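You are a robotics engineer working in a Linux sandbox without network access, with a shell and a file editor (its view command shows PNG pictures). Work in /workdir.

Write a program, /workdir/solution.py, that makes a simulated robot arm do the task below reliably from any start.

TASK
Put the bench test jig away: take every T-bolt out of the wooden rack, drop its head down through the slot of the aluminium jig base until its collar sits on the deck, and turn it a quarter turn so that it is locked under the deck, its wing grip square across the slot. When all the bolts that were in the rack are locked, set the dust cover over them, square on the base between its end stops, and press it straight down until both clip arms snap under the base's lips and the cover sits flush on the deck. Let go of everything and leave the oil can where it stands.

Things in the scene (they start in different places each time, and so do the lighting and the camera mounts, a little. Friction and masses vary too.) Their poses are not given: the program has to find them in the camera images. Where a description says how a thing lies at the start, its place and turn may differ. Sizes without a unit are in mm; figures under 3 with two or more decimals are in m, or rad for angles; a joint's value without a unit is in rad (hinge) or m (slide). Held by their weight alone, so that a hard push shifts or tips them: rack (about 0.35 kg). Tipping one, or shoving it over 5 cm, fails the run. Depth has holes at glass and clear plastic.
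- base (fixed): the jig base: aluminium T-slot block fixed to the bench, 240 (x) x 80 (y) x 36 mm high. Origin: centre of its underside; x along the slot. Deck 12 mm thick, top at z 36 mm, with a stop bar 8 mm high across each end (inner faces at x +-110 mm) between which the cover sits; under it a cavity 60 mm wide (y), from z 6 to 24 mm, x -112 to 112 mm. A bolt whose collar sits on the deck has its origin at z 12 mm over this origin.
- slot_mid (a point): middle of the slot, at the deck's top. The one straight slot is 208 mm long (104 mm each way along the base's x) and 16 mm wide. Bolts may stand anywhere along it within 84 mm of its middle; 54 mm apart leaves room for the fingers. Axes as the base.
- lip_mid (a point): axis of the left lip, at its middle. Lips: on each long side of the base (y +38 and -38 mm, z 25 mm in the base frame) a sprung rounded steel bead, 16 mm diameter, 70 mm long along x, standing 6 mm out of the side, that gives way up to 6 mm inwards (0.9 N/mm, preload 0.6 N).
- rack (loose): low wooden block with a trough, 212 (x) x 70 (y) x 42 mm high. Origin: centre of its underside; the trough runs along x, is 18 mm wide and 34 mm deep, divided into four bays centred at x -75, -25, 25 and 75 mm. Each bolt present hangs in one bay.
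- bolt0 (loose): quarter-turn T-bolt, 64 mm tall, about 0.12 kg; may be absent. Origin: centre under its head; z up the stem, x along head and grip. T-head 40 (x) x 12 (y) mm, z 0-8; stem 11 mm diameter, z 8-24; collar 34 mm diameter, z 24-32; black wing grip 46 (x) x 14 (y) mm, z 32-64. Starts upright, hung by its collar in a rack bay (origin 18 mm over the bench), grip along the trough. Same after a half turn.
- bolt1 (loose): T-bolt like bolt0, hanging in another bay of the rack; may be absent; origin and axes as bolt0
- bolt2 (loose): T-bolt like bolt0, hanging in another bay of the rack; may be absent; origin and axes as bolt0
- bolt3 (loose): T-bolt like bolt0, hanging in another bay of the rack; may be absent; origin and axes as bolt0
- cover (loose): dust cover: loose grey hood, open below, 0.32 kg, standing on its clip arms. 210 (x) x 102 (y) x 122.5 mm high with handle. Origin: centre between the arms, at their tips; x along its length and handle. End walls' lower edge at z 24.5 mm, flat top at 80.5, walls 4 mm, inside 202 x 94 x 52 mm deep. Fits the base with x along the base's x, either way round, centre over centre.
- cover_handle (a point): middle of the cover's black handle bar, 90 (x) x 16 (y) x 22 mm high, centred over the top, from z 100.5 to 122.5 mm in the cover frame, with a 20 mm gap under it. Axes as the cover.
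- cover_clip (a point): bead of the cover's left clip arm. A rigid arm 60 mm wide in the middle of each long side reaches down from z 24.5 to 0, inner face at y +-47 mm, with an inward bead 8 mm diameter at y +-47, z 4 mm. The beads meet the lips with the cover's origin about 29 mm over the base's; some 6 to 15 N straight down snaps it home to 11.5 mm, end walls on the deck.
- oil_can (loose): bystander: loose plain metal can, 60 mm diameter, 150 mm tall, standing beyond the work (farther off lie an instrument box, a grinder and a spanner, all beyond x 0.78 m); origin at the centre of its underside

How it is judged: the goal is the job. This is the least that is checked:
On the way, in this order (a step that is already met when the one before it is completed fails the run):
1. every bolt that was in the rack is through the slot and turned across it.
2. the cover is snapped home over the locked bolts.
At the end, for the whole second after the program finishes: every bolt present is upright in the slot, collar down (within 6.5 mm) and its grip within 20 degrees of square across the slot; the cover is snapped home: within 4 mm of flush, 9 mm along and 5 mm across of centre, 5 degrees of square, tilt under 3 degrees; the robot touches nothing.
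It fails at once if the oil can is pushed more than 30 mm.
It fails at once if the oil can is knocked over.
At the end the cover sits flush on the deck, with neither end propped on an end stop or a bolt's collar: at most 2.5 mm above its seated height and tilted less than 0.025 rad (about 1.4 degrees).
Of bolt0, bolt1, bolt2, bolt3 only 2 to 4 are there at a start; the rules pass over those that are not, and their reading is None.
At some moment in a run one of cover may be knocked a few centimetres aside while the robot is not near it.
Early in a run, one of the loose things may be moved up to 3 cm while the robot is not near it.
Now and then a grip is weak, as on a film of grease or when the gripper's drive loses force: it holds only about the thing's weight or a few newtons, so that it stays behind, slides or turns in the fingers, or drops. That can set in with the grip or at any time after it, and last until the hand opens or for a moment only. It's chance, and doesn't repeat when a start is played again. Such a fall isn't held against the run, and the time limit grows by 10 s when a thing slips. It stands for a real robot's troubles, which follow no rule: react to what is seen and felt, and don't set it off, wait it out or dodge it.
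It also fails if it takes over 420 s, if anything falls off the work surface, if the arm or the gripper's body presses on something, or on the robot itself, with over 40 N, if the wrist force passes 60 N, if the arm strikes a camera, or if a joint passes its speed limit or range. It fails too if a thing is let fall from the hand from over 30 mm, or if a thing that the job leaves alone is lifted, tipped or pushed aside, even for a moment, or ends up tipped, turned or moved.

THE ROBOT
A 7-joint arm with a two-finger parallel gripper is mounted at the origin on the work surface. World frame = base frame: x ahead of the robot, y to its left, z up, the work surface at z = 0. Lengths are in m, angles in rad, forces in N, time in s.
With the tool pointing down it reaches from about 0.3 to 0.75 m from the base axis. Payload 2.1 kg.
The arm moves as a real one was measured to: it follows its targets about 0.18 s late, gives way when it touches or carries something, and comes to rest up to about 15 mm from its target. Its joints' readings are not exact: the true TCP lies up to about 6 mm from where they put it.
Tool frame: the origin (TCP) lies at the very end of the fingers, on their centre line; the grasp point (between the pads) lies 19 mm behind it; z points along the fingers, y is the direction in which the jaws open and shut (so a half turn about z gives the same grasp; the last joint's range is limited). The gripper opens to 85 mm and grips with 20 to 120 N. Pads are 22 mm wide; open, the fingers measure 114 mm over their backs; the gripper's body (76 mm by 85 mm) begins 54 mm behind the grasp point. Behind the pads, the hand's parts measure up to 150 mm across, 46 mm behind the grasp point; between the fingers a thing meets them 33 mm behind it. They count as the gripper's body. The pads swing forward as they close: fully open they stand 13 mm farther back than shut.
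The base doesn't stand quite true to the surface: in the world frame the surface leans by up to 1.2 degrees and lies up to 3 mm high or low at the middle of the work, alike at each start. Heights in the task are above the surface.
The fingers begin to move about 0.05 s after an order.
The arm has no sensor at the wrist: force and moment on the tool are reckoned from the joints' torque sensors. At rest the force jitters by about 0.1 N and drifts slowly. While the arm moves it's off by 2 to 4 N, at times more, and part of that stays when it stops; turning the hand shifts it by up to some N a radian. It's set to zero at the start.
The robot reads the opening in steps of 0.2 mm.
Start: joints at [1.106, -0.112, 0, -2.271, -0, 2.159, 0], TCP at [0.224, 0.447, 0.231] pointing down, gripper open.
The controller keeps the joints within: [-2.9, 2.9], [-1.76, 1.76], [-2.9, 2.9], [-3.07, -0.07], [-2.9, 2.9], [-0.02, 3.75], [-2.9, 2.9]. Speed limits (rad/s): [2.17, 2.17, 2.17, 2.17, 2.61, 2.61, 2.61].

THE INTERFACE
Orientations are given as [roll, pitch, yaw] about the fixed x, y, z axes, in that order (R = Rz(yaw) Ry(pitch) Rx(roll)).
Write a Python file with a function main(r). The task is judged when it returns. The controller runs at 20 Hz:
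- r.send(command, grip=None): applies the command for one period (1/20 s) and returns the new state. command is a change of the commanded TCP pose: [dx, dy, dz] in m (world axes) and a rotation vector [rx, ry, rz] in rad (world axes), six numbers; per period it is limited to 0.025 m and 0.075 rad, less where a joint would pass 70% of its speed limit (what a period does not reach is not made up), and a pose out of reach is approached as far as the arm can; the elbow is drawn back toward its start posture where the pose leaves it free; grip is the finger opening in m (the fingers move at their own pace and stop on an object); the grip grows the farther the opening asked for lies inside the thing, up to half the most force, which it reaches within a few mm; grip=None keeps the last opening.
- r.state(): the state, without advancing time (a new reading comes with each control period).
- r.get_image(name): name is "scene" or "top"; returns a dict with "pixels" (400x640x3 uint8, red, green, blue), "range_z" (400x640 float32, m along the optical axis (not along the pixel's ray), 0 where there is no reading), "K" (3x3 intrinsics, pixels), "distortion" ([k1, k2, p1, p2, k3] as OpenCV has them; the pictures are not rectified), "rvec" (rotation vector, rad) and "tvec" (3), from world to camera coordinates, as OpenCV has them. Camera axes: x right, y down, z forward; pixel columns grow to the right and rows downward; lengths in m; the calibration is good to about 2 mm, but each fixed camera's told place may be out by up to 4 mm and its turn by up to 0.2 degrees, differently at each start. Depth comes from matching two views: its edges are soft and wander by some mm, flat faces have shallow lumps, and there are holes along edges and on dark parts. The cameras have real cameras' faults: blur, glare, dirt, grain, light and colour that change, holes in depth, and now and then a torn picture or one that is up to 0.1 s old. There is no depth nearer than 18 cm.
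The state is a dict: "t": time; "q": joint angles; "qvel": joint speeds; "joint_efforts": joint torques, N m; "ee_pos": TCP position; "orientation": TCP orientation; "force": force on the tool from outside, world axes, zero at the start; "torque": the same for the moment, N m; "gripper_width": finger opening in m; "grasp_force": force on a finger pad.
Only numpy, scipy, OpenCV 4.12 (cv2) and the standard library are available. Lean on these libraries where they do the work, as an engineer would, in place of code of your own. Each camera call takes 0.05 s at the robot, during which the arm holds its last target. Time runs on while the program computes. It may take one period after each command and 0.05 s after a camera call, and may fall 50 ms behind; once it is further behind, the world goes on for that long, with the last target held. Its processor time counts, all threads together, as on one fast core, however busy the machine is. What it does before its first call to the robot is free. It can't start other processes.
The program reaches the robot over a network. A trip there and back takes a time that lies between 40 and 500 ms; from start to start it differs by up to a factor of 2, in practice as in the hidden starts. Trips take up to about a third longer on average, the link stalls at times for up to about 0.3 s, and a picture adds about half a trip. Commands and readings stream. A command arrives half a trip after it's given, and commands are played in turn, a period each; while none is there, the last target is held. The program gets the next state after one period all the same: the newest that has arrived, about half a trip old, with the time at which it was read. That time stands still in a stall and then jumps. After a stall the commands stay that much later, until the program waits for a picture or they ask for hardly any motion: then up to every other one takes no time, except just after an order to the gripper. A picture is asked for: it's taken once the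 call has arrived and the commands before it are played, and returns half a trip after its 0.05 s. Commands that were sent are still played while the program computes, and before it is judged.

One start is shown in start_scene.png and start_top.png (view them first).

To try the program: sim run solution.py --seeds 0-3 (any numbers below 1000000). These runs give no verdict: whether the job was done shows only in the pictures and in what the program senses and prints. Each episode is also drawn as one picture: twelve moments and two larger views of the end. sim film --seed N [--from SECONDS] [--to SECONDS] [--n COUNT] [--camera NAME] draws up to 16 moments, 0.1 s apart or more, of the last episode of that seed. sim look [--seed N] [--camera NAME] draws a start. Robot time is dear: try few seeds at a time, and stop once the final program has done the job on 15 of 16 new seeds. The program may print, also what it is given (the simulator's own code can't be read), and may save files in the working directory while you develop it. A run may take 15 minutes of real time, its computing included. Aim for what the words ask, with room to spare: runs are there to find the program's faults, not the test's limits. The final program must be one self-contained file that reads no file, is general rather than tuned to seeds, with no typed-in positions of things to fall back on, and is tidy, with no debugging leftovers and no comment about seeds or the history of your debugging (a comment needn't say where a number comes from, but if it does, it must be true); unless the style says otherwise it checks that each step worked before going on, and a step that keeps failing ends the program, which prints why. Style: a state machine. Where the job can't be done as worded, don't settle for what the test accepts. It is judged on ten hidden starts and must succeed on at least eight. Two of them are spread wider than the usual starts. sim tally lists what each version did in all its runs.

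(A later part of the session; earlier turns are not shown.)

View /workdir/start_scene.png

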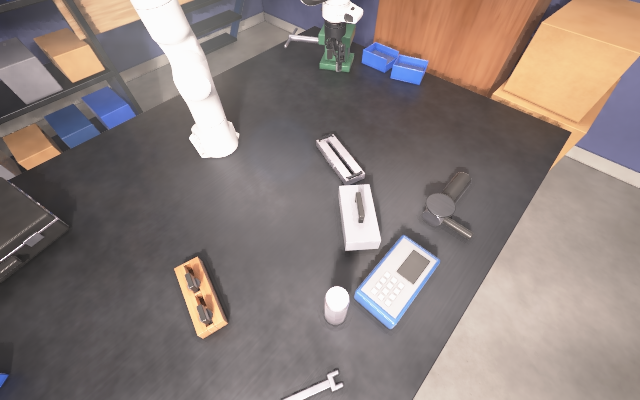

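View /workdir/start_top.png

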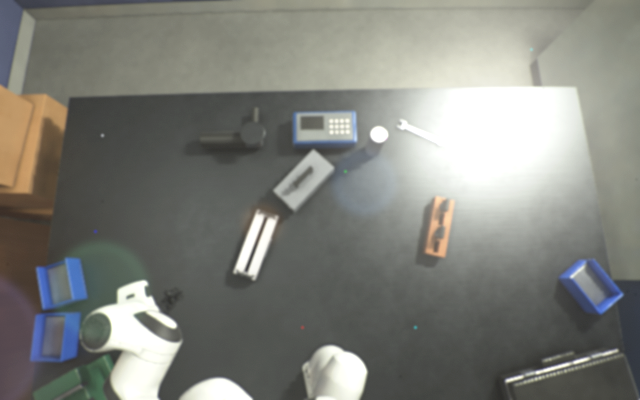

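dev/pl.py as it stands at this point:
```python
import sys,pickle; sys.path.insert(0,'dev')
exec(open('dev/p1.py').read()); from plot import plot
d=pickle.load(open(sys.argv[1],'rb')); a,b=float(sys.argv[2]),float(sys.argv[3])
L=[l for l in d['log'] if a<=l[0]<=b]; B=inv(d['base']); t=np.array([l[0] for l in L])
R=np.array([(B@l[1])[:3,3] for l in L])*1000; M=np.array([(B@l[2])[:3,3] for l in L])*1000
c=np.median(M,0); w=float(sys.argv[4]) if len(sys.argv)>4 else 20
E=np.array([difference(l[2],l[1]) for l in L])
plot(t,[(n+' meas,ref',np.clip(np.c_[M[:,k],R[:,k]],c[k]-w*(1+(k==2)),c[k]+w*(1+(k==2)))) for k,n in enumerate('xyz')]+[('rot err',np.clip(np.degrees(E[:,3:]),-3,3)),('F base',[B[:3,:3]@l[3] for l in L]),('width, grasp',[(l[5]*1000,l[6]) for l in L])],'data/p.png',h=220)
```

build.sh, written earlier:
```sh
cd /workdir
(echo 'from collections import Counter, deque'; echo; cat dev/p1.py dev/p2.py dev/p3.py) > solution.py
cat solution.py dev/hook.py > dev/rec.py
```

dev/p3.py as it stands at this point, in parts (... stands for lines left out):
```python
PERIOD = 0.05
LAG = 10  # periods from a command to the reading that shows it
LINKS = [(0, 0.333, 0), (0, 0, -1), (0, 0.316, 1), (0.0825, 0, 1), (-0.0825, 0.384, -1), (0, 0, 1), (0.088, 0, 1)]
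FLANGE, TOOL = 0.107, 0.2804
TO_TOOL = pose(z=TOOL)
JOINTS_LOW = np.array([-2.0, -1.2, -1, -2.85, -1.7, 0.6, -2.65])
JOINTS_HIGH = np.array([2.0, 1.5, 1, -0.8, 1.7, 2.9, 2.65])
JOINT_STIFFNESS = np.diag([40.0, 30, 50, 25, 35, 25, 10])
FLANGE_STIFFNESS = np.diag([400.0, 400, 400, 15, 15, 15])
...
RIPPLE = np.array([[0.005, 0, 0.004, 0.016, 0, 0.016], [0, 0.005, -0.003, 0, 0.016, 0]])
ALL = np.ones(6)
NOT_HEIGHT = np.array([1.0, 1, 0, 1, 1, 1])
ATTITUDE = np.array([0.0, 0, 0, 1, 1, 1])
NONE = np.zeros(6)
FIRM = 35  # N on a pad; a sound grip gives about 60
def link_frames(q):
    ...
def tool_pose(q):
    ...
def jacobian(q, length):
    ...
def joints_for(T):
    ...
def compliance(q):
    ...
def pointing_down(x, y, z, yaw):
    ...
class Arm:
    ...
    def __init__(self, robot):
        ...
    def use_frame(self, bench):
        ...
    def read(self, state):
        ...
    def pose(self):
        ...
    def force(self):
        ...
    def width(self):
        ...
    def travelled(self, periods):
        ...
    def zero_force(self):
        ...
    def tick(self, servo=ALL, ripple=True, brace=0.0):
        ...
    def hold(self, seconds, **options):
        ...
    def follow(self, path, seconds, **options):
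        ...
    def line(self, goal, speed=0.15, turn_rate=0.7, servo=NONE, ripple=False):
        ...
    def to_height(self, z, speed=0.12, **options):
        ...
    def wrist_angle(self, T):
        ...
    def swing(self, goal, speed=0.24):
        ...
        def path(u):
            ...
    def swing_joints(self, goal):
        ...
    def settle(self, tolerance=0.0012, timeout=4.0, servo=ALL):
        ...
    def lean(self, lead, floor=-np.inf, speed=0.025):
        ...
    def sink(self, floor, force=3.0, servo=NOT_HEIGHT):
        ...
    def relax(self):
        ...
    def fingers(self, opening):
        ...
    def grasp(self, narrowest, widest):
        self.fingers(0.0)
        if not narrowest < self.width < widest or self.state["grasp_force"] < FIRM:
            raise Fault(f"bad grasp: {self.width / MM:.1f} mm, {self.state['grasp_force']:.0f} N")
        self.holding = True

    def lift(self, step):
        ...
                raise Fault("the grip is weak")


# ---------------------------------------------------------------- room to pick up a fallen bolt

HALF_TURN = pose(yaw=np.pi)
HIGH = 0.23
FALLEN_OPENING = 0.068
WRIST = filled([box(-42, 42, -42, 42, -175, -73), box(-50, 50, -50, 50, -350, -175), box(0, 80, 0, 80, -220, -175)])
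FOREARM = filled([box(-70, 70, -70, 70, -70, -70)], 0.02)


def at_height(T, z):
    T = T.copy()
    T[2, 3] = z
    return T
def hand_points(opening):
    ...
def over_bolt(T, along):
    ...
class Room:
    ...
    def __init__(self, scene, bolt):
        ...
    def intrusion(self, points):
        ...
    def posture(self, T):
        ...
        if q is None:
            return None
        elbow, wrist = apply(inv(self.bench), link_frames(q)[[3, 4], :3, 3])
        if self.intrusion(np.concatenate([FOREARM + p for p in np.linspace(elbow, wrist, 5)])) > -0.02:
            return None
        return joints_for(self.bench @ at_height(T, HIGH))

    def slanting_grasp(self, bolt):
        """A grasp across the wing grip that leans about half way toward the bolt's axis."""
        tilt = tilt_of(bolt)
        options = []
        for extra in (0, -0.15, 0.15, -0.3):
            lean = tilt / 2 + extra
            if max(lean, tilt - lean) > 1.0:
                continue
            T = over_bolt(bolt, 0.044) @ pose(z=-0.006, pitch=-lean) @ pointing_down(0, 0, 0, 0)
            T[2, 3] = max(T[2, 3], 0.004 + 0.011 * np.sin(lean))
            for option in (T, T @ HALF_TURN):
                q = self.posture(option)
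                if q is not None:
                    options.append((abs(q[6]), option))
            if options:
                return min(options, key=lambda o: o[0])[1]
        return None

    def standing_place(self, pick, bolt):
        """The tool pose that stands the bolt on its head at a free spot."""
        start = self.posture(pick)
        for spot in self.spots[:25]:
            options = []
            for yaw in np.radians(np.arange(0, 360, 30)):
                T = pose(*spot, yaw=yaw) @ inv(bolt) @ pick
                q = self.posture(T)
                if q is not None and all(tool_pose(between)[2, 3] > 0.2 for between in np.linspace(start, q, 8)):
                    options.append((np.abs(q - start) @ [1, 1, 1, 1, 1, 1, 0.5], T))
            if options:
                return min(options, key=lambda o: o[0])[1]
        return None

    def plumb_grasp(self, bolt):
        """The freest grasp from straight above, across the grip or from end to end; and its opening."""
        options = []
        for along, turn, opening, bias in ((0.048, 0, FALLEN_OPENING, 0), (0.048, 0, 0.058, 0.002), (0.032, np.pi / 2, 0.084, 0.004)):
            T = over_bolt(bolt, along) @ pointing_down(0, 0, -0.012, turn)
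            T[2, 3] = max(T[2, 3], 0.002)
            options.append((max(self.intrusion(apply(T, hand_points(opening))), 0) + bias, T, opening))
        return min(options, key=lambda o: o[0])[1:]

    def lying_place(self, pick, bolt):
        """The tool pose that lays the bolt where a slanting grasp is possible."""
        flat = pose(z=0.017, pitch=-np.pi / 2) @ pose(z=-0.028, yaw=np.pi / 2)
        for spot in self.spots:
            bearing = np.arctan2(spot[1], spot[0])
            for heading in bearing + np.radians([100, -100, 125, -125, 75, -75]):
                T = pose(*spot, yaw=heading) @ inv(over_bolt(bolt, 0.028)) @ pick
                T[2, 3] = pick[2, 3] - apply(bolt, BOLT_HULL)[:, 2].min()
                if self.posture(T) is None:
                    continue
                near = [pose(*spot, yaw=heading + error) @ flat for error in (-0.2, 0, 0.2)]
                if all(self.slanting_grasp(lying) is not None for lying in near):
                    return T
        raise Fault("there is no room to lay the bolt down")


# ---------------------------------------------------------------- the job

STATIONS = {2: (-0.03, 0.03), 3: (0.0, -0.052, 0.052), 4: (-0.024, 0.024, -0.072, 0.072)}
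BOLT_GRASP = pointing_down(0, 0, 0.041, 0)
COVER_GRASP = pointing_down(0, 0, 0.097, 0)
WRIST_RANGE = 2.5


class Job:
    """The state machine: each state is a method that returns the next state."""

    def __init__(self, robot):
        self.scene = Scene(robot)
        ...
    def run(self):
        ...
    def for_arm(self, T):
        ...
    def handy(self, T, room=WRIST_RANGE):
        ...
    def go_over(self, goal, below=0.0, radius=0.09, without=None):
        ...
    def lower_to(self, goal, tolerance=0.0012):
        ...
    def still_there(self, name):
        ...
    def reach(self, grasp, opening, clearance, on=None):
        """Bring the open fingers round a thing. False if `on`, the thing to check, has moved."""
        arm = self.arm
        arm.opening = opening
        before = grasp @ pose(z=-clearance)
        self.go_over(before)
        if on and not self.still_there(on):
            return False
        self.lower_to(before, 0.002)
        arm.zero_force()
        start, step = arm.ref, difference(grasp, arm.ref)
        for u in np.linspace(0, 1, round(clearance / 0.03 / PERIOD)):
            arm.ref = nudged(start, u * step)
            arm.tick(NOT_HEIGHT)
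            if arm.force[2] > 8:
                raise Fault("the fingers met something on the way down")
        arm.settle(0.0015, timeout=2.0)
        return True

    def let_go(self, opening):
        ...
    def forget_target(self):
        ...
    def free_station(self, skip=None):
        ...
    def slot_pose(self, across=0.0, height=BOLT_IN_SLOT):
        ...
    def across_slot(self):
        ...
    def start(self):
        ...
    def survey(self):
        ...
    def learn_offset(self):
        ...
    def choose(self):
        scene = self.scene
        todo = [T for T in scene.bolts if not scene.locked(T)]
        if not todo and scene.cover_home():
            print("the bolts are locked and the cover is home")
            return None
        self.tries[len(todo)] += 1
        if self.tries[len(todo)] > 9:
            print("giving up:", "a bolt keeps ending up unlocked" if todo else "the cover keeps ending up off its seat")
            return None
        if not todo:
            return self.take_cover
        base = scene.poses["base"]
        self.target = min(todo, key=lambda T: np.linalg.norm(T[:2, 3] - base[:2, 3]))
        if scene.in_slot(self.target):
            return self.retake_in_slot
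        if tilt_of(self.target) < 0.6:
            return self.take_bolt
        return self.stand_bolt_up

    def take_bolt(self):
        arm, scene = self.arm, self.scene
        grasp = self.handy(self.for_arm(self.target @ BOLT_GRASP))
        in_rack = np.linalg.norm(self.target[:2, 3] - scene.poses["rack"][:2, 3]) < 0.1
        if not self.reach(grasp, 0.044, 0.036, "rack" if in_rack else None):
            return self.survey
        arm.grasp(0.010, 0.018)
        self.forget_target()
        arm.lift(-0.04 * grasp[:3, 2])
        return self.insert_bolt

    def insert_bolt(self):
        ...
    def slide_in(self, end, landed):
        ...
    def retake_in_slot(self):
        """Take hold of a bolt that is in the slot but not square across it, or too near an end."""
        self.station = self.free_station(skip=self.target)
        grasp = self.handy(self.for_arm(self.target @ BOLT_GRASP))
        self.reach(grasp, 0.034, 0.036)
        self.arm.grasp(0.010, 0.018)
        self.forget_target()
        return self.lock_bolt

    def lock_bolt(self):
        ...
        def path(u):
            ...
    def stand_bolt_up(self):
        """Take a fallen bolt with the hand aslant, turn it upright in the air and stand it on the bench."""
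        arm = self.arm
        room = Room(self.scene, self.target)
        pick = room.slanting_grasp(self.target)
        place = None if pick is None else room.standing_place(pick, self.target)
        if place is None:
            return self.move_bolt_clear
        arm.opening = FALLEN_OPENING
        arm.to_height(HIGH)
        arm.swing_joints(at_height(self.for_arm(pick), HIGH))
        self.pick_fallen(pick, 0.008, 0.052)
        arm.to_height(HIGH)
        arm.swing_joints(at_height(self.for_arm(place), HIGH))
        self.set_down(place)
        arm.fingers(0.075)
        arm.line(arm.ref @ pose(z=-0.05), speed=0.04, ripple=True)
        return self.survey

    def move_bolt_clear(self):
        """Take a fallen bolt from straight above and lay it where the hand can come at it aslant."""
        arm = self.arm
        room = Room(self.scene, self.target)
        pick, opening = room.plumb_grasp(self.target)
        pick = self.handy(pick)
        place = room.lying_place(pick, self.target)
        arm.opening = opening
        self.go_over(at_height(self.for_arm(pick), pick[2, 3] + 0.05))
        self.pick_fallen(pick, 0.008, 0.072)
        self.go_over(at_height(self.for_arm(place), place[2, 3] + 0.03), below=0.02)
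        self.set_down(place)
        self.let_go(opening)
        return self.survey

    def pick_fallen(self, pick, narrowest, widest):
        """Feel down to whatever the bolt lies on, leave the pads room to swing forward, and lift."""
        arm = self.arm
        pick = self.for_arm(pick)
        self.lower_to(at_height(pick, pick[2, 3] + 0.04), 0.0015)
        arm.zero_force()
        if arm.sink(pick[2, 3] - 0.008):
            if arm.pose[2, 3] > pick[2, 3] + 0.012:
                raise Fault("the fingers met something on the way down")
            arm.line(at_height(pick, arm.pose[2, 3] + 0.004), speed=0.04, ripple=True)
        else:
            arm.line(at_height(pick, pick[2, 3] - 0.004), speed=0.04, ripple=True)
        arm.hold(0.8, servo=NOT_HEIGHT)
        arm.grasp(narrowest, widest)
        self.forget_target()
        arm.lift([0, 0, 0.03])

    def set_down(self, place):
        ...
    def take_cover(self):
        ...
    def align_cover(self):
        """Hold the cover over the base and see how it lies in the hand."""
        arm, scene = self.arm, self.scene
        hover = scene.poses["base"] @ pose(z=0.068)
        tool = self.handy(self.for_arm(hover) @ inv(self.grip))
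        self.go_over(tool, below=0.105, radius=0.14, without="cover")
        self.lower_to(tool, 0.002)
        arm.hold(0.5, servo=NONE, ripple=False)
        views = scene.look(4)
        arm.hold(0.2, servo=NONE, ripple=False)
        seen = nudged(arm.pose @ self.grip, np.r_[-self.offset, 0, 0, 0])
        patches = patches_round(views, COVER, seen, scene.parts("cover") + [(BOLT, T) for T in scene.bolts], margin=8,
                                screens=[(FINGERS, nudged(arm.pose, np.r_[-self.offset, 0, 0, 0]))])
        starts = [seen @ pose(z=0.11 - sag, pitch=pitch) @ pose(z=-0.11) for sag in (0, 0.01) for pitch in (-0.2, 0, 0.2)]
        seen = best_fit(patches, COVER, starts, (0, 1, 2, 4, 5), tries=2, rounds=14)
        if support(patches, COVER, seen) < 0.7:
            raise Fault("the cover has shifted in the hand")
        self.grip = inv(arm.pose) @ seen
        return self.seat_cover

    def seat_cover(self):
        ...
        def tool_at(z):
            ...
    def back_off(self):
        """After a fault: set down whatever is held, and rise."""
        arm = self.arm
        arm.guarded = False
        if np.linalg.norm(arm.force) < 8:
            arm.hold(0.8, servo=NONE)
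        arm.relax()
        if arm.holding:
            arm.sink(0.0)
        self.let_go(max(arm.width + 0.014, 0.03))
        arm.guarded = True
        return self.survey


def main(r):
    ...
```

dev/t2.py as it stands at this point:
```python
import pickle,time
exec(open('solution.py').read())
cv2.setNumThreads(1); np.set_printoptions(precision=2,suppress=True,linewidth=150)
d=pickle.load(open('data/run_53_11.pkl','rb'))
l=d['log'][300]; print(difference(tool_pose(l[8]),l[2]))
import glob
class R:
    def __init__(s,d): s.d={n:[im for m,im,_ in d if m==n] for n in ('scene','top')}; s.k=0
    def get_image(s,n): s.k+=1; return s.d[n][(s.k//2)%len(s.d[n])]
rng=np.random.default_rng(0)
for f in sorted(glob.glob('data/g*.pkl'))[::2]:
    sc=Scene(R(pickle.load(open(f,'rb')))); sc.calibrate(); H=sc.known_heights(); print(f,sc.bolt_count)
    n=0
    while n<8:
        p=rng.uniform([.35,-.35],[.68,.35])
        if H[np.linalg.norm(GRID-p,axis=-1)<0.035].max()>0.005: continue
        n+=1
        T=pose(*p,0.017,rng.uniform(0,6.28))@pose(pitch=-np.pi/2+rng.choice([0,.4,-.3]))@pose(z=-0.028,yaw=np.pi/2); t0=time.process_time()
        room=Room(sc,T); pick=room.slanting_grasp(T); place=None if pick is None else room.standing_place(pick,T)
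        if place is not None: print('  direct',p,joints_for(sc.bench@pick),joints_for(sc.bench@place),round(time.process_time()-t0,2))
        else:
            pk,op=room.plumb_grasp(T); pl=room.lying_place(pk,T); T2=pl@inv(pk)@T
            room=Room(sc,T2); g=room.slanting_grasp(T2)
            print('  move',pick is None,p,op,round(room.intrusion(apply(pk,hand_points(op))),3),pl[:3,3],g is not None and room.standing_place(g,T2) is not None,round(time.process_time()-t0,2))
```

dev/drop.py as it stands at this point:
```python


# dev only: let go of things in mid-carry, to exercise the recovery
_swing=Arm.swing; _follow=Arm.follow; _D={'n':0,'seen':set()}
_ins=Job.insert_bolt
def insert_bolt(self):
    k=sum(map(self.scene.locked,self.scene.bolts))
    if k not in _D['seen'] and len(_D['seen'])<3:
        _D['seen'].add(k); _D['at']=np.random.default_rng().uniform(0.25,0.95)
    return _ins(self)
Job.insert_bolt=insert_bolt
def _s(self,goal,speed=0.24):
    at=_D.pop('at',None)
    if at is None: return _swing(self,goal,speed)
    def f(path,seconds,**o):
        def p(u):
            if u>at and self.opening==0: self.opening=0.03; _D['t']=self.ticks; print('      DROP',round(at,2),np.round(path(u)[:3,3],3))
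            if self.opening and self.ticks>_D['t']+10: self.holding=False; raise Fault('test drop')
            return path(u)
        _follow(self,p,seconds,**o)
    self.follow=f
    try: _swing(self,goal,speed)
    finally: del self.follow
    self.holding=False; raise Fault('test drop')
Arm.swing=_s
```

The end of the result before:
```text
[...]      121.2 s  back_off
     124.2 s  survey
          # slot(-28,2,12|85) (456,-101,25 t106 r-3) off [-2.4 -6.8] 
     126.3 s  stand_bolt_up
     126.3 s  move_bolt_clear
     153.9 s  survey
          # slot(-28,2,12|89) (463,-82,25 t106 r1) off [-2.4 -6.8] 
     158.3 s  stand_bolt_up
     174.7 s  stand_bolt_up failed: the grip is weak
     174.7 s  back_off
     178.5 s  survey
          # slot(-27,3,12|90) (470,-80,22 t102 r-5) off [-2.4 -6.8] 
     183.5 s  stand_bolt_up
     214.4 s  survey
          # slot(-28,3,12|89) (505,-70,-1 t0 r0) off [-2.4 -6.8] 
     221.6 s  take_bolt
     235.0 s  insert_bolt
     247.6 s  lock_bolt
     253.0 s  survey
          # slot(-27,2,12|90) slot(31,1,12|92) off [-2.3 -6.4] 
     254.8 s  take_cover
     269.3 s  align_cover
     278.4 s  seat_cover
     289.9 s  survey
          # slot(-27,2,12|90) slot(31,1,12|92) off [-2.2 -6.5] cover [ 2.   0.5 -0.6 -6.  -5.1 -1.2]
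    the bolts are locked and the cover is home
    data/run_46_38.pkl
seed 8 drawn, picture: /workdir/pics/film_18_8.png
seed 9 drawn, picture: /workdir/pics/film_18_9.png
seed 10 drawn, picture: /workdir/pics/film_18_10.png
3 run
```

```bash
cd /workdir; python3 - <<'E'
import pickle,numpy as np
for f in ('data/run_61_-2.pkl','data/run_46_38.pkl'):
    L=pickle.load(open(f,'rb'))['log']; last=-9
    for l in L:
        if np.linalg.norm(l[3])>13 and l[0]>last+1.5: print(f,l[0],l[3].round(1),l[2][:3,3].round(3),l[5]); last=l[0]
    print(np.min([l[8] for l in L],0).round(2),np.max([l[8] for l in L],0).round(2))
E
python3 dev/pl.py data/run_46_38.pkl 186 215 60; sim film --seed 10 --from 190 --to 215 --n 12 --camera scene
```

View /workdir/data/p.png

View /workdir/pics/part_1_10.png

```text
data/run_61_-2.pkl 64.9667 [  2.5 -12.6   2.3] [0.24  0.425 0.209] 0.06808
data/run_61_-2.pkl 66.75 [  2.3 -12.3   4.9] [0.505 0.085 0.114] 0.06808
data/run_61_-2.pkl 110.4167 [-2.5 -8.3 -9.9] [0.504 0.134 0.223] 0.04439
data/run_61_-2.pkl 112.3667 [  0.9  -9.1 -10.7] [0.497 0.136 0.144] 0.04439
data/run_61_-2.pkl 114.0333 [  2.1  -6.1 -11.8] [0.498 0.138 0.066] 0.04439
data/run_61_-2.pkl 221.1917 [-17.2  -3.   35.7] [ 0.509  0.082 -0.002] 0.05888
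data/run_61_-2.pkl 248.0083 [-5.2  4.1 11.4] [ 0.506  0.083 -0.004] 0.06808
data/run_61_-2.pkl 272.8083 [-3.6 -5.7 11.5] [ 0.509  0.071 -0.004] 0.06808
data/run_61_-2.pkl 275.05 [-4.4  0.6 14.8] [0.511 0.073 0.001] 0.04531
data/run_61_-2.pkl 302.8917 [-10.6  -0.2  34.9] [ 0.51   0.078 -0.002] 0.0598
data/run_61_-2.pkl 360.7333 [-21.4  -8.4  50. ] [ 0.51   0.082 -0.002] 0.0575
data/run_61_-2.pkl 383.8333 [-20.3  -3.3  48.2] [ 0.514  0.083 -0.002] 0.05865
[-0.78 -0.31 -0.48 -2.61 -0.14  1.53 -2.48] [ 1.11  0.79  0.58 -1.79  0.75  2.73  1.39]
data/run_46_38.pkl 151.1583 [-5.2  2.8 11.8] [ 0.457 -0.126  0.001] 0.04462
data/run_46_38.pkl 285.825 [-0.2  1.2 13.4] [0.467 0.373 0.107] 0.01518
data/run_46_38.pkl 287.375 [-2.4  0.9 22.5] [0.466 0.373 0.101] 0.01518
[-1.1  -0.29 -0.53 -2.67 -0.67  1.49 -2.52] [ 1.11  0.65  0.5  -1.67  0.76  2.86  2.51]
picture: /workdir/pics/part_1_10.png
```

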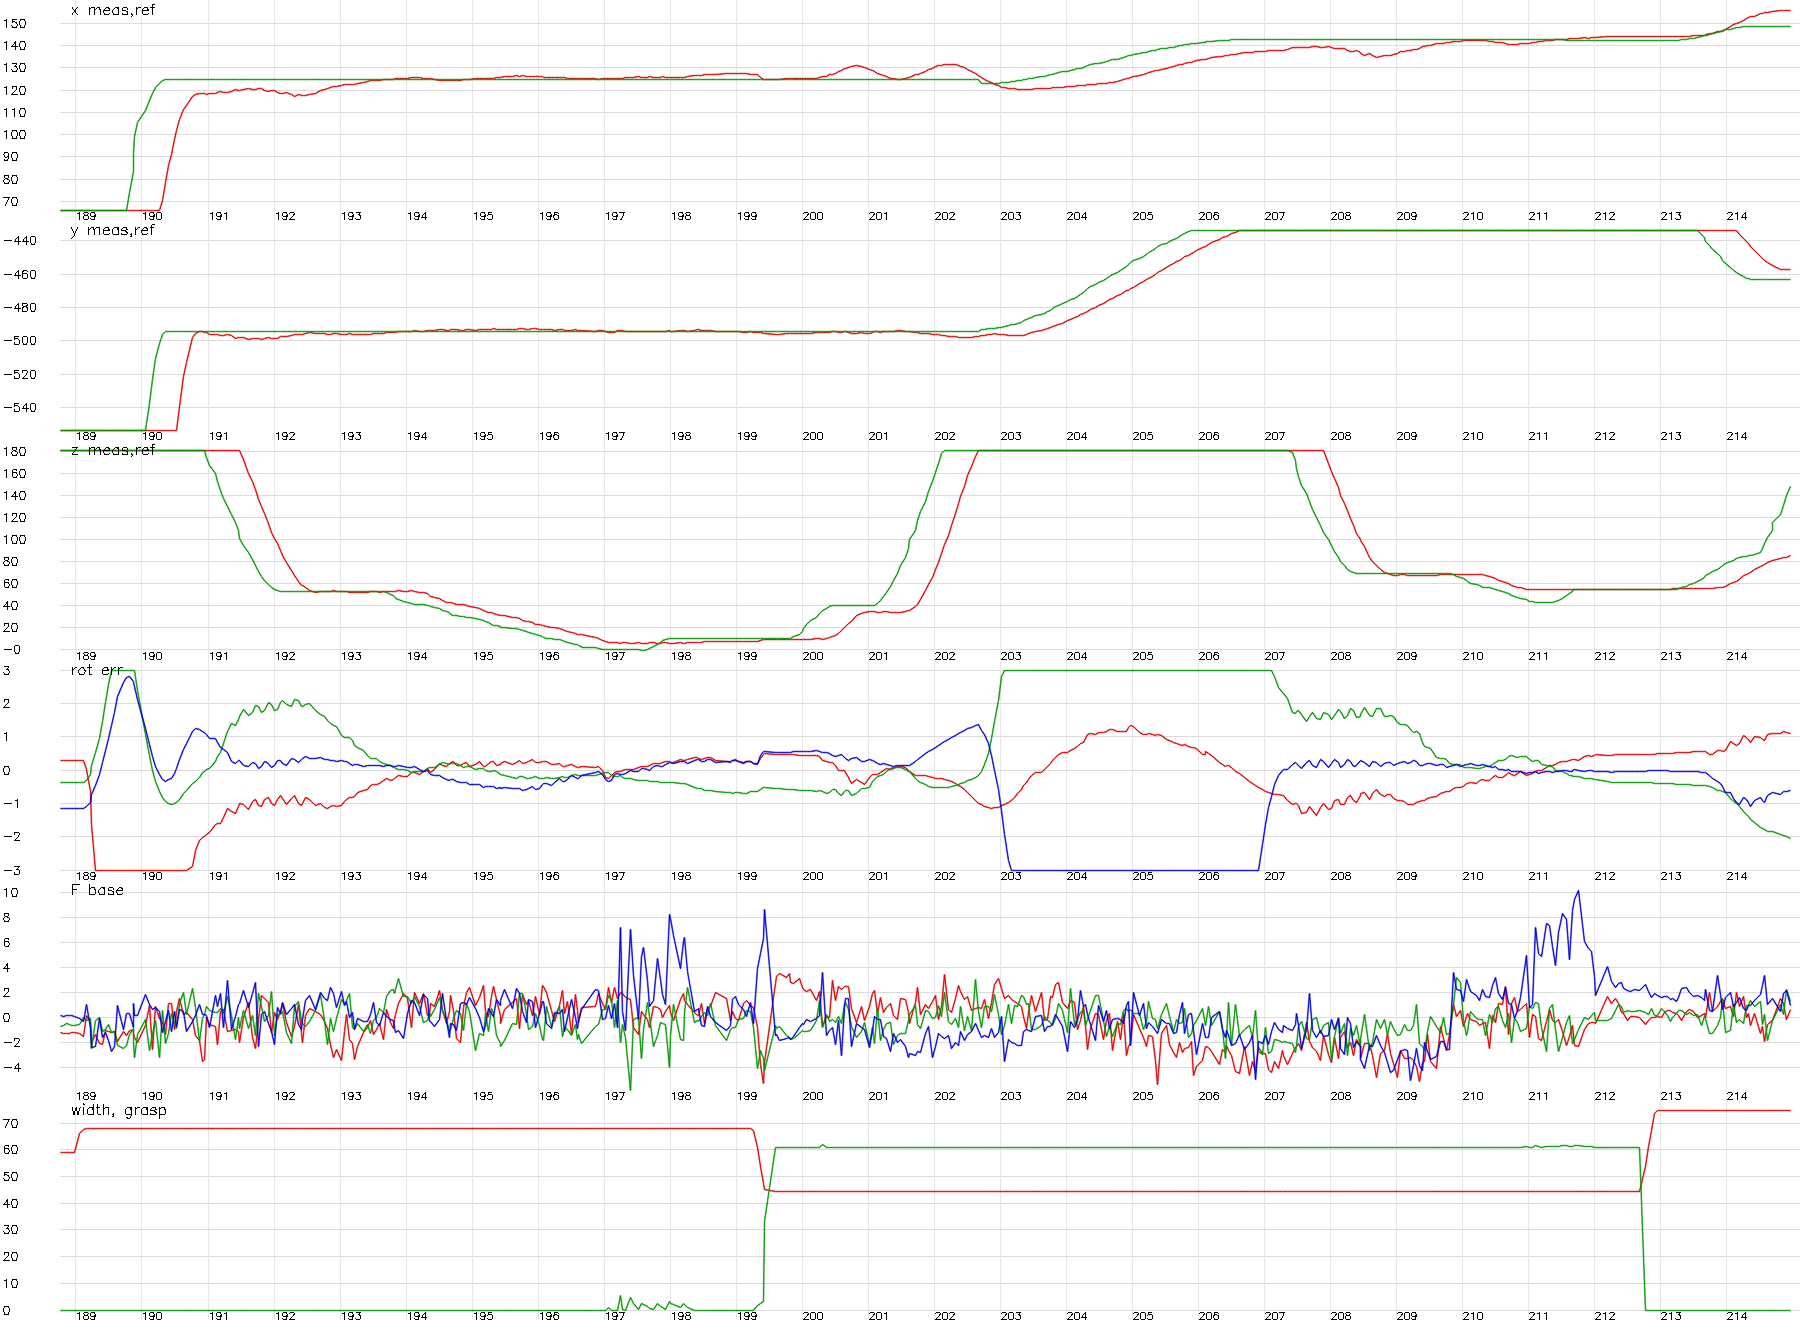

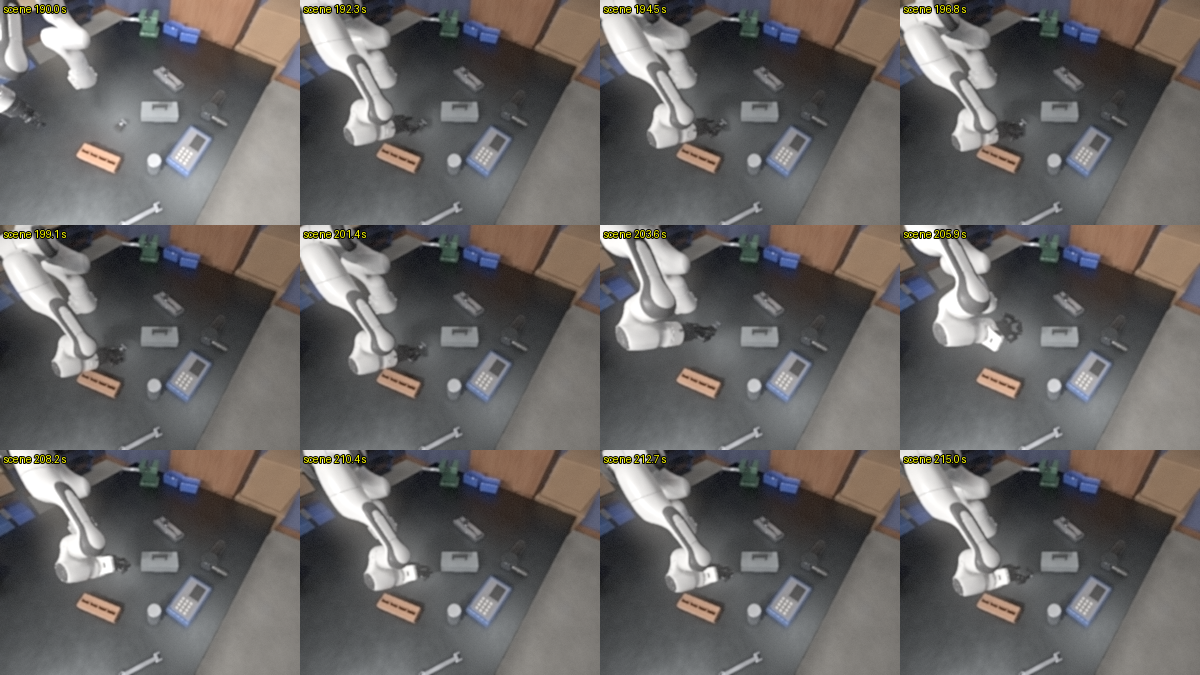

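```bash
cd /workdir; python3 - <<'E'
def rep(s,a,b):
    assert s.count(a)==1,(s.count(a),a); return s.replace(a,b)
s=open('dev/p3.py').read()
s=rep(s,'''        for extra in (0, -0.15, 0.15, -0.3):
            lean = tilt / 2 + extra
            if max(lean, tilt - lean) > 1.0:
                continue
''','''        for extra in (-0.1, 0, -0.2, 0.1, -0.3):
            lean = tilt / 2 + extra
            if lean > 1.0 or tilt - lean > 1.2:
                continue
''')
a=s.index("    def slanting_grasp"); b=s.index("    def standing_place")
s=s[:a]+'''    def way_to_stand(self, bolt):
        """Tool poses (pick, place) that stand a lying bolt up, or None.

        The grasp leans about half way toward the bolt's axis, so the hand leans about as much when it sets it down.
        """
        tilt = tilt_of(bolt)
        for extra in (-0.1, 0, -0.2, 0.1, -0.3):
            lean = tilt / 2 + extra
            if lean > 1.0 or tilt - lean > 1.2:
                continue
            T = over_bolt(bolt, 0.044) @ pose(z=-0.006, pitch=-lean) @ pointing_down(0, 0, 0, 0)
            T[2, 3] = max(T[2, 3], 0.004 + 0.011 * np.sin(lean))
            for pick in (T, T @ HALF_TURN):
                start = self.posture(pick)
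                place = None if start is None else self.standing_place(inv(bolt) @ pick, start)
                if place is not None:
                    return pick, place
        return None

'''+s[b:]
s=rep(s,'''    def standing_place(self, pick, bolt):
        """The tool pose that stands the bolt on its head at a free spot."""
        start = self.posture(pick)
''','''    def standing_place(self, grasp, start):
        """The tool pose that stands the bolt on its head at a free spot, near the joint angles `start`."""
''')
s=rep(s,"pose(*spot, yaw=yaw) @ inv(bolt) @ pick","pose(*spot, yaw=yaw) @ grasp")
s=rep(s,"            T[2, 3] = max(T[2, 3], 0.002)\n","            T[2, 3] = max(T[2, 3], 0.002, apply(bolt, BOLT_HULL)[:, 2].max() - 0.036)\n")
a=s.index("    def lying_place"); b=s.index("# ---------------------------------------------------------------- the job")
s=s[:a]+'''    def lying_place(self, pick, bolt):
        """The tool pose that lays the bolt where it can be stood up, even if it settles a little off."""
        doubts = [pose()] + [pose(0.01 * a, 0.01 * b, yaw=0.15 * a * b) for a in (-1, 1) for b in (-1, 1)]
        for spot in self.spots:
            for heading in np.arctan2(spot[1], spot[0]) + np.radians([100, -100, 125, -125, 75, -75, 150, -150, 180]):
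                frame = pose(*spot, yaw=heading)
                T = at_height(frame @ inv(over_bolt(bolt, 0.028)) @ pick, pick[2, 3] - apply(bolt, BOLT_HULL)[:, 2].min())
                if self.posture(T) is not None and all(self.way_to_stand(frame @ d @ BOLT_LYING) for d in doubts):
                    return T
        raise Fault("there is no room to lay the bolt down")

    def way_to_topple(self, bolt):
        """Tool poses (from, to) for shut fingers that push an upside-down bolt on to its broad side."""
        options = []
        for side in (-1, 1):
            frame = pose(*apply(bolt, [0, 0, 0.004]), yaw_of(bolt) + side * np.pi / 2)
            start, end = [frame @ pointing_down(x, 0, -0.01, 0) for x in (-0.036, 0.012)]
            hand = max(self.intrusion(apply(T, hand_points(0))) for T in (start, end))
            fall = self.intrusion(apply(frame, filled([box(10, 75, -25, 25, -50, -50)])))
            options.append((3 * max(hand, 0) + max(fall, 0), start, end))
        return min(options, key=lambda o: o[0])[1:]


'''+s[b:]
s=rep(s,"FALLEN_OPENING = 0.068\n","FALLEN_OPENING = 0.068\nBOLT_LYING = pose(z=0.017, pitch=-np.radians(106)) @ pose(z=-0.028, yaw=np.pi / 2)  # on its collar and wing grip\n")
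s=rep(s,'''        room = Room(self.scene, self.target)
        pick = room.slanting_grasp(self.target)
        place = None if pick is None else room.standing_place(pick, self.target)
        if place is None:
            return self.move_bolt_clear
''','''        way = Room(self.scene, self.target).way_to_stand(self.target)
        if way is None:
            return self.move_bolt_clear
        pick, place = way
''')
s=rep(s,'''        return self.stand_bolt_up
''','''        return self.stand_bolt_up if tilt_of(self.target) < 2.5 else self.topple_bolt
''')
s=rep(s,'''    def pick_fallen(self, pick, narrowest, widest):''','''    def topple_bolt(self):
        """A bolt that stands upside down is first pushed on to its side."""
        arm = self.arm
        start, end = map(self.for_arm, Room(self.scene, self.target).way_to_topple(self.target))
        turn = inv(start) @ self.handy(start)
        self.reach(start @ turn, 0.0, 0.03)
        arm.line(end @ turn, speed=0.03, ripple=True)
        arm.hold(1.0, servo=NONE)
        return self.survey

    def pick_fallen(self, pick):''')
s=rep(s,"self.pick_fallen(pick, 0.008, 0.052)","self.pick_fallen(pick)")
s=rep(s,"self.pick_fallen(pick, 0.008, 0.072)","self.pick_fallen(pick)")
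a=s.index("        self.lower_to(at_height(pick, pick[2, 3] + 0.04)"); b=s.index("        self.forget_target()\n        arm.lift([0, 0, 0.03])")
s=s[:a]+'''        self.lower_to(at_height(pick, pick[2, 3] + 0.036), 0.002)
        arm.zero_force()
        touched = arm.sink(pick[2, 3] - 0.008)
        if arm.pose[2, 3] > pick[2, 3] + 0.012:
            raise Fault("the fingers met something on the way down")
        arm.line(at_height(pick, arm.pose[2, 3] + (0.005 if touched else 0.002)), speed=0.04, ripple=True)
        arm.settle(0.0012, timeout=2.0)
        arm.grasp(0.008, arm.opening - 0.006)
'''+s[b:]
s=rep(s,'''        self.fingers(0.0)
''','''        for opening in np.arange(self.width, max(narrowest, self.width - 0.03), -0.003):
            self.opening = opening
            self.tick(NONE, ripple=False)
        self.fingers(0.0)
''')
s=rep(s,'''        if np.linalg.norm(arm.force) < 8:
            arm.hold(0.8, servo=NONE)
        arm.relax()
        if arm.holding:
            arm.sink(0.0)
''','''        if np.linalg.norm(arm.force) < 20:
            arm.hold(0.8, servo=NONE)
        arm.relax()
        if arm.holding:
            arm.line(nudged(arm.ref, [0, 0, 0.005, 0, 0, 0]), ripple=True)
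            arm.hold(1.2, servo=NONE)
            arm.zero_force()
            arm.sink(0.0)
''')
s=rep(s,'''            if arm.force[2] > 8:
''','''            if arm.force[2] > 8:
                arm.relax()
''')
s=rep(s,"below=0.105, radius","below=0.105 + 0.1 * tilt_of(scene.poses[\"cover\"]), radius")
open('dev/p3.py','w').write(s)
s=open('dev/t2.py').read()
a=s.index("        T=pose(*p,0.017")
s=s[:a]+'''        T=pose(*p,0,rng.uniform(0,6.28))@BOLT_LYING; t0=time.process_time()
        room=Room(sc,T); w=room.way_to_stand(T)
        if w: print('  direct',p,joints_for(sc.bench@w[0]),joints_for(sc.bench@w[1]),round(time.process_time()-t0,2))
        else:
            pk,op=room.plumb_grasp(T); pl=room.lying_place(pk,T); T2=pl@inv(pk)@T
            print('  move',p,op,round(room.intrusion(apply(pk,hand_points(op))),3),pl[:3,3],bool(Room(sc,T2).way_to_stand(T2)),round(time.process_time()-t0,2))
'''
s=s.replace('[::2]','[:]').replace('n<8','n<5')
open('dev/t2.py','w').write(s)
E
sh dev/build.sh; OMP_NUM_THREADS=1 python3 dev/t2.py
```

```text
[ 0.    0.    0.   -0.02  0.01  0.  ]
data/g_0_868.pkl 3
  move [ 0.36 -0.34] 0.068 -0.003 [ 0.33 -0.4   0.  ] True 0.23
  move [0.66 0.22] 0.084 0.003 [0.46 0.18 0.  ] True 0.16
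  move [ 0.63 -0.33] 0.068 -0.01 [ 0.51 -0.12  0.  ] True 0.5
  move [0.41 0.25] 0.058 -0.005 [0.43 0.2  0.  ] True 1.03
  move [ 0.45 -0.05] 0.068 -0.01 [ 0.5  -0.08  0.  ] True 0.17
data/g_1_867.pkl 4
  direct [0.39 0.12] [ 0.51  0.65  0.   -1.88 -0.31  1.73 -0.23] [ 0.28  0.8   0.   -1.63  0.66  1.58 -2.64] 0.14
  move [ 0.55 -0.08] 0.084 -0.012 [ 0.46 -0.18  0.  ] True 0.62
  move [0.56 0.13] 0.068 0.071 [0.41 0.28 0.  ] True 0.33
  direct [0.39 0.16] [ 0.3   0.75  0.   -1.7   0.1   1.62  0.1 ] [ 0.14  0.56  0.   -2.1   0.98  1.89 -2.65] 0.05
  move [0.64 0.3 ] 0.084 -0.012 [0.42 0.26 0.  ] True 0.21
data/g_4_1701.pkl 3
  move [0.48 0.27] 0.084 0.004 [0.42 0.26 0.  ] True 0.18
  move [ 0.56 -0.29] 0.068 -0.01 [ 0.45 -0.24  0.  ] True 0.17
  move [ 0.61 -0.18] 0.068 -0.01 [ 0.45 -0.24  0.  ] True 0.17
  direct [ 0.37 -0.11] [-0.74  0.24  0.   -2.63  1.23  2.27  0.34] [-0.85  0.54  0.   -2.1   1.02  1.92 -2.64] 0.03
  move [ 0.43 -0.31] 0.068 -0.01 [ 0.41 -0.32  0.  ] True 0.19
data/g_5_1702.pkl 2
  move [ 0.57 -0.21] 0.084 -0.012 [0.5  0.02 0.  ] True 0.19
  direct [ 0.66 -0.03] [ 0.25  0.86  0.   -1.55 -0.91  1.97  2.34] [ 0.21  1.04  0.   -1.16 -0.29  1.2  -0.26] 0.04
  direct [0.51 0.02] [ 0.39  0.51  0.   -2.18 -1.06  2.14  2.59] [ 0.21  1.04  0.   -1.16 -0.29  1.2  -0.26] 0.04
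  move [0.49 0.16] 0.068 0.005 [0.51 0.12 0.  ] True 0.13
  direct [ 0.66 -0.27] [-0.12  0.88  0.   -1.5  -1.01  2.07  2.24] [-0.09  0.81  0.   -1.62 -0.91  1.72 -0.64] 0.04
data/g_6_1703.pkl 3
  move [0.35 0.25] 0.068 -0.01 [0.33 0.36 0.  ] True 0.18
  move [ 0.67 -0.25] 0.068 -0.01 [ 0.47 -0.16  0.  ] True 0.21
  move [0.64 0.23] 0.068 -0.01 [ 0.5  -0.04  0.  ] True 0.2
  move [ 0.65 -0.16] 0.068 0.075 [ 0.5  -0.12  0.  ] True 0.18
  move [0.36 0.16] 0.084 -0.012 [ 0.5  -0.02  0.  ] True 0.21
data/g_7_1705.pkl 4
  move [0.36 0.15] 0.068 -0.01 [0.41 0.28 0.  ] True 0.27
  direct [ 0.66 -0.3 ] [-0.38  0.67  0.   -1.88 -1.65  2.73  2.14] [-0.01  0.7   0.   -1.9  -0.93  1.7  -0.47] 0.04
  direct [ 0.37 -0.11] [-0.33  0.65  0.   -1.87  0.07  1.7   0.08] [-0.51  0.62  0.   -1.96  0.86  1.8  -2.64] 0.07
  move [ 0.44 -0.18] 0.068 -0.01 [ 0.47 -0.16  0.  ] True 0.19
  direct [ 0.53 -0.15] [-0.34  1.05  0.   -1.08  0.13  1.42  0.19] [ 0.13  0.8   0.   -1.7  -0.81  1.58  2.65] 0.04
data/g_8_2900.pkl 2
  move [0.62 0.09] 0.068 -0.01 [0.51 0.04 0.  ] True 0.21
  direct [0.47 0.04] [ 0.24  0.83  0.   -1.54 -0.26  1.57 -0.23] [ 0.52  0.64  0.   -1.94 -0.87  1.77  2.65] 0.05
  move [0.48 0.29] 0.084 0.019 [0.42 0.26 0.  ] True 0.24
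  direct [ 0.62 -0.06] [ 0.15  0.57  0.   -2.08 -1.43  2.36  2.45] [ 0.45  0.4   0.   -2.38 -1.43  2.09 -0.42] 0.04
  move [ 0.35 -0.09] 0.068 -0.01 [0.5  0.04 0.  ] True 0.2
data/g_9_2903.pkl 3
  direct [ 0.57 -0.16] [ 0.05  0.73  0.   -1.77 -0.86  1.96  2.49] [ 0.03  0.63  0.   -1.95 -0.85  1.76 -0.47] 0.04
  move [ 0.66 -0.26] 0.068 -0.01 [ 0.47 -0.16  0.  ] True 0.23
  direct [ 0.37 -0.08] [-0.3   0.63  0.   -1.92  0.1   1.72  0.1 ] [-0.57  0.66  0.   -1.88  0.81  1.75 -2.63] 0.08
  direct [ 0.61 -0.13] [-0.5   0.96  0.   -1.31  0.63  1.7  -2.46] [-0.47  0.9   0.   -1.42  0.49  1.41  0.43] 0.03
  move [0.63 0.27] 0.068 -0.01 [0.62 0.16 0.  ] True 0.26
```

```bash
cd /workdir; python3 - <<'E'
def rep(s,a,b):
    assert s.count(a)==1,(s.count(a),a); return s.replace(a,b)
s=open('dev/p3.py').read()
a=s.index("    def plumb_grasp"); b=s.index("    def lying_place")
s=s[:a]+'''    def grasp_from_above(self, bolt):
        """The freest grasp from above, across the wing grip or from end to end; and its opening."""
        lowest = max(0.002, apply(bolt, BOLT_HULL)[:, 2].max() - 0.036)
        options = []
        for along, turn, opening in ((0.048, 0, FALLEN_OPENING), (0.048, 0, 0.058), (0.032, np.pi / 2, 0.084)):
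            for lean in (0, -0.35, 0.35):
                T = over_bolt(bolt, along) @ pose(yaw=turn, pitch=lean) @ pointing_down(0, 0, -0.012, 0)
                T[2, 3] = max(T[2, 3], lowest + 0.011 * abs(lean))
                cost = max(self.intrusion(apply(T, hand_points(opening))), 0) + 0.0003 * len(options)
                options.append((cost, T, opening))
        return min(options, key=lambda o: o[0])[1:]

'''+s[b:]
s=rep(s,"room.plumb_grasp(","room.grasp_from_above(")
s=rep(s,"Take a fallen bolt from straight above","Take a fallen bolt from above")
open('dev/p3.py','w').write(s)
s=open('dev/drop.py').read()
s=s.replace("len(_D['seen'])<3","len(_D['seen'])<1")
s+='''
_al=Job.align_cover
def align_cover(self):
    if not _D['n']: _D['n']=1; _D['at']=np.random.default_rng().uniform(0.25,0.95)
    return _al(self)
Job.align_cover=align_cover
'''
open('dev/drop.py','w').write(s)
open('dev/flip.py','w').write('''
_w=Room.way_to_stand; _F=[]
def way(self,bolt):
    if _F: return _w(self,bolt)
    T=over_bolt(bolt,0.044)@pose(z=-0.006,pitch=0.65)@pointing_down(0,0,0,0); T[2,3]=max(T[2,3],0.011)
    for pick in (T,T@HALF_TURN):
        st=self.posture(pick)
        pl=None if st is None else self.standing_place(pose(z=0.064,roll=np.pi)@inv(bolt)@pick,st)
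        if pl is not None: return pick,pl
Room.way_to_stand=way
_sb=Job.stand_bolt_up
def stand_bolt_up(self):
    n=_sb(self)
    if n==self.survey: _F.append(1)
    return n
Job.stand_bolt_up=stand_bolt_up
''')
E
echo 'cat dev/recdrop.py dev/flip.py > dev/recflip.py' >> dev/build.sh; sh dev/build.sh; (sim run dev/recflip.py --seeds 6 > data/o1.txt; sim run dev/recdrop.py --seeds 11-13 >> data/o1.txt); grep -v ' choose$' data/o1.txt
```

```text
seed 6: ran (236.52 s, 17.32 s of it while the program computed)
  peaks (forces smoothed over 0.04 s; joint_speed as a share of its limit): {'wrist_N': 14.75, 'joint_speed': 0.52}
  printed:
       0.0 s  start
          # (578,-130,18 t0 r0) (480,-113,18 t0 r0) off [0. 0.] 
    2 bolts
       6.2 s  take_bolt
      17.0 s  insert_bolt
          DROP 0.39 [0.497 0.089 0.161]
      18.9 s  insert_bolt failed: test drop
      18.9 s  back_off
      21.9 s  survey
          # (579,-130,18 t0 r0) (535,171,25 t108 r-4) off [0. 0.] 
      23.5 s  stand_bolt_up
      55.0 s  survey
          # (579,-130,18 t0 r0) (494,151,62 t179 r-1) off [0. 0.] 
      59.6 s  topple_bolt
      71.1 s  survey
          # (579,-130,18 t0 r0) (555,108,26 t109 r0) off [0. 0.] 
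      73.4 s  stand_bolt_up
     104.7 s  survey
          # (579,-130,18 t0 r0) (496,109,0 t0 r0) off [0. 0.] 
     109.8 s  take_bolt
     122.7 s  insert_bolt
     139.7 s  lock_bolt
     144.8 s  survey
          # (579,-130,18 t0 r0) slot(-33,3,12|92) off [-0.2 -2.7] 
     146.6 s  take_bolt
     160.6 s  insert_bolt
     169.4 s  lock_bolt
     174.6 s  survey
          # slot(-33,3,12|91) slot(30,-3,12|92) off [ 0.7 -3. ] 
     176.7 s  take_cover
     192.1 s  align_cover
          DROP 0.65 [0.537 0.148 0.217]
     194.7 s  align_cover failed: test drop
     194.7 s  back_off
     197.8 s  survey
          # slot(-33,3,12|90) slot(30,-2,12|91) off [ 1.1 -3. ] 
     199.4 s  take_cover
     212.3 s  align_cover
     220.7 s  seat_cover
     230.4 s  survey
          # slot(-33,3,12|90) slot(30,-2,12|91) off [ 1.1 -3. ] cover [  0.6  -0.5  -0.2 -11.2   7.4  -3.1]
    the bolts are locked and the cover is home
    data/run_55_36.pkl
seed 6 drawn, picture: /workdir/pics/film_19_6.png
1 run
seed 11: ran (116.46 s, 18.45 s of it while the program computed)
  peaks (forces smoothed over 0.04 s; joint_speed as a share of its limit): {'wrist_N': 39.12, 'joint_speed': 0.37}
  printed:
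       0.0 s  start
          # (572,131,18 t0 r0) (533,163,18 t0 r0) (455,226,18 t0 r0) off [0. 0.] 
    3 bolts
       7.8 s  take_bolt
      19.6 s  insert_bolt
          DROP 0.85 [ 0.444 -0.085  0.161]
      21.3 s  insert_bolt failed: test drop
      21.3 s  back_off
      24.5 s  survey
          # (533,163,18 t0 r0) (456,226,18 t0 r0) (270,-191,24 t106 r-2) off [0. 0.] 
      26.2 s  stand_bolt_up
      26.2 s  move_bolt_clear
      42.1 s  move_bolt_clear failed: the hand presses too hard
      42.1 s  back_off
      44.4 s  survey
          # (533,163,18 t0 r0) (455,226,18 t0 r0) (269,-175,26 t108 r-5) off [0. 0.] 
      46.3 s  stand_bolt_up
      46.3 s  move_bolt_clear
      59.3 s  move_bolt_clear failed: the arm does not reach its target
      59.3 s  back_off
      62.9 s  survey
          # (533,163,18 t0 r0) (455,226,18 t0 r0) (276,-171,25 t107 r-4) off [0. 0.] 
      67.6 s  stand_bolt_up
      67.6 s  move_bolt_clear
      80.3 s  move_bolt_clear failed: the arm does not reach its target
      80.3 s  back_off
      83.3 s  survey
          # (533,163,18 t0 r0) (456,226,18 t0 r0) (276,-171,25 t107 r1) off [0. 0.] 
      85.2 s  stand_bolt_up
      85.2 s  move_bolt_clear
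      97.3 s  move_bolt_clear failed: the arm does not reach its target
      97.3 s  back_off
     100.5 s  survey
          # (533,163,18 t0 r0) (456,227,18 t0 r0) (276,-171,25 t108 r3) off [0. 0.] 
     102.3 s  stand_bolt_up
     102.3 s  move_bolt_clear
     114.6 s  move_bolt_clear failed: the arm does not reach its target
    giving up: move_bolt_clear keeps failing
    data/run_43_-11.pkl
seed 12: ran (309.1 s, 19.79 s of it while the program computed)
  peaks (forces smoothed over 0.04 s; joint_speed as a share of its limit): {'wrist_N': 14.77, 'joint_speed': 0.52}
  printed:
       0.0 s  start
          # (514,-210,18 t0 r0) (564,-205,18 t0 r0) (613,-200,18 t0 r0) (663,-195,18 t0 r0) off [0. 0.] 
    4 bolts
       7.4 s  take_bolt
      20.1 s  insert_bolt
          DROP 0.88 [0.476 0.352 0.202]
      23.5 s  insert_bolt failed: test drop
      23.5 s  back_off
      26.5 s  survey
          # (514,-208,18 t0 r0) (614,-199,18 t0 r0) (663,-194,18 t0 r0) (437,297,25 t108 r1) off [0. 0.] 
      27.6 s  stand_bolt_up
      27.6 s  move_bolt_clear
      56.1 s  survey
          # (514,-208,18 t0 r0) (613,-199,18 t0 r0) (663,-194,18 t0 r0) (407,323,25 t107 r4) off [0. 0.] 
      57.9 s  stand_bolt_up
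      90.4 s  survey
          # (514,-208,18 t0 r0) (613,-199,18 t0 r0) (663,-194,18 t0 r0) (426,308,1 t0 r0) off [0. 0.] 
      95.8 s  take_bolt
     110.5 s  insert_bolt
     128.9 s  lock_bolt
     134.0 s  survey
          # (514,-208,18 t0 r0) (614,-199,18 t0 r0) (664,-194,18 t0 r0) slot(-27,1,12|86) off [-1.2 -5.1] 
     135.6 s  take_bolt
     153.0 s  insert_bolt
     164.5 s  lock_bolt
     169.6 s  survey
          # (614,-199,18 t0 r0) (663,-195,18 t0 r0) slot(-27,1,12|86) slot(26,-1,12|87) off [ 1.5 -5.1] 
     171.3 s  take_bolt
     188.7 s  insert_bolt
     200.3 s  lock_bolt
     205.5 s  survey
          # (666,-195,18 t0 r0) slot(-27,1,12|87) slot(25,-1,12|89) slot(-78,1,12|90) off [ 0.6 -3.8] 
     206.9 s  take_bolt
     224.1 s  insert_bolt
     235.4 s  lock_bolt
     240.5 s  survey
          # slot(-28,1,12|86) slot(25,-1,12|89) slot(-78,1,12|88) slot(73,-1,12|91) off [ 3.4 -3.7] 
     242.5 s  take_cover
     259.0 s  align_cover
          DROP 0.7 [0.517 0.331 0.215]
     260.9 s  align_cover failed: test drop
     260.9 s  back_off
     263.9 s  survey
          # slot(-28,1,12|87) slot(25,0,12|92) slot(-78,1,12|89) slot(72,-0,12|86) off [ 2.7 -3.6] 
     265.1 s  take_cover
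     280.9 s  align_cover
     290.0 s  seat_cover
     302.6 s  survey
          # slot(-28,1,12|87) slot(25,0,12|92) slot(-78,1,12|89) slot(72,-0,12|86) off [ 2.7 -3.6] cover [ 0.4  0.2 -0.9  1.   0.4  4.2]
    the bolts are locked and the cover is home
    data/run_49_42.pkl
seed 13: ran (230.1 s, 15.54 s of it while the program computed)
  peaks (forces smoothed over 0.04 s; joint_speed as a share of its limit): {'wrist_N': 13.88, 'joint_speed': 0.57}
  printed:
       0.0 s  start
          # (500,-332,18 t0 r0) (454,-311,18 t0 r0) off [0. 0.] 
    2 bolts
       6.9 s  take_bolt
      20.0 s  insert_bolt
          DROP 0.57 [0.519 0.008 0.202]
      22.6 s  insert_bolt failed: test drop
      22.6 s  back_off
      25.8 s  survey
          # (501,-330,18 t0 r0) (442,48,25 t107 r3) off [0. 0.] 
      27.7 s  stand_bolt_up
      60.8 s  survey
          # (501,-330,18 t0 r0) (500,109,-0 t0 r0) off [0. 0.] 
      67.7 s  take_bolt
      81.0 s  insert_bolt
      96.9 s  lock_bolt
     102.1 s  survey
          # (501,-330,18 t0 r0) slot(-30,1,12|88) off [-0.9 -4.9] 
     104.3 s  take_bolt
     120.8 s  insert_bolt
     132.5 s  lock_bolt
     137.7 s  survey
          # slot(-30,0,12|88) slot(32,-1,12|92) off [-1.6 -4.7] 
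     140.1 s  take_cover
     155.3 s  take_cover failed: the grip is weak
     155.3 s  back_off
     162.3 s  survey
          # slot(-31,1,12|88) slot(33,-0,12|89) off [-2.5 -4.5] 
     165.0 s  take_cover
     179.8 s  align_cover
          DROP 0.41 [0.599 0.031 0.215]
     181.5 s  align_cover failed: test drop
     181.5 s  back_off
     184.5 s  survey
          # slot(-30,1,12|91) slot(32,-0,12|92) off [-2.5 -4.5] 
     186.6 s  take_cover
     202.5 s  align_cover
     212.2 s  seat_cover
     223.0 s  survey
          # slot(-30,1,12|91) slot(32,-0,12|92) off [-2.5 -4.5] cover [ 1.2  0.1 -0.6 -6.8  1.5 -4.7]
    the bolts are locked and the cover is home
    data/run_60_23.pkl
       WEAK at 155.2667 [(15, 34), (15, 65), (15, 65), (15, 65), (15, 65), (15, 65), (15, 65), (15, 65), (15, 65), (15, 65), (15, 65), (15, 65), (15, 65), (15, 65), (15, 65), (15, 65), (15, 65), (15, 65), (15, 65), (15, 65), (15, 65)]
seed 11 drawn, picture: /workdir/pics/film_22_11.png
seed 12 drawn, picture: /workdir/pics/film_22_12.png
seed 13 drawn, picture: /workdir/pics/film_22_13.png
3 run
```

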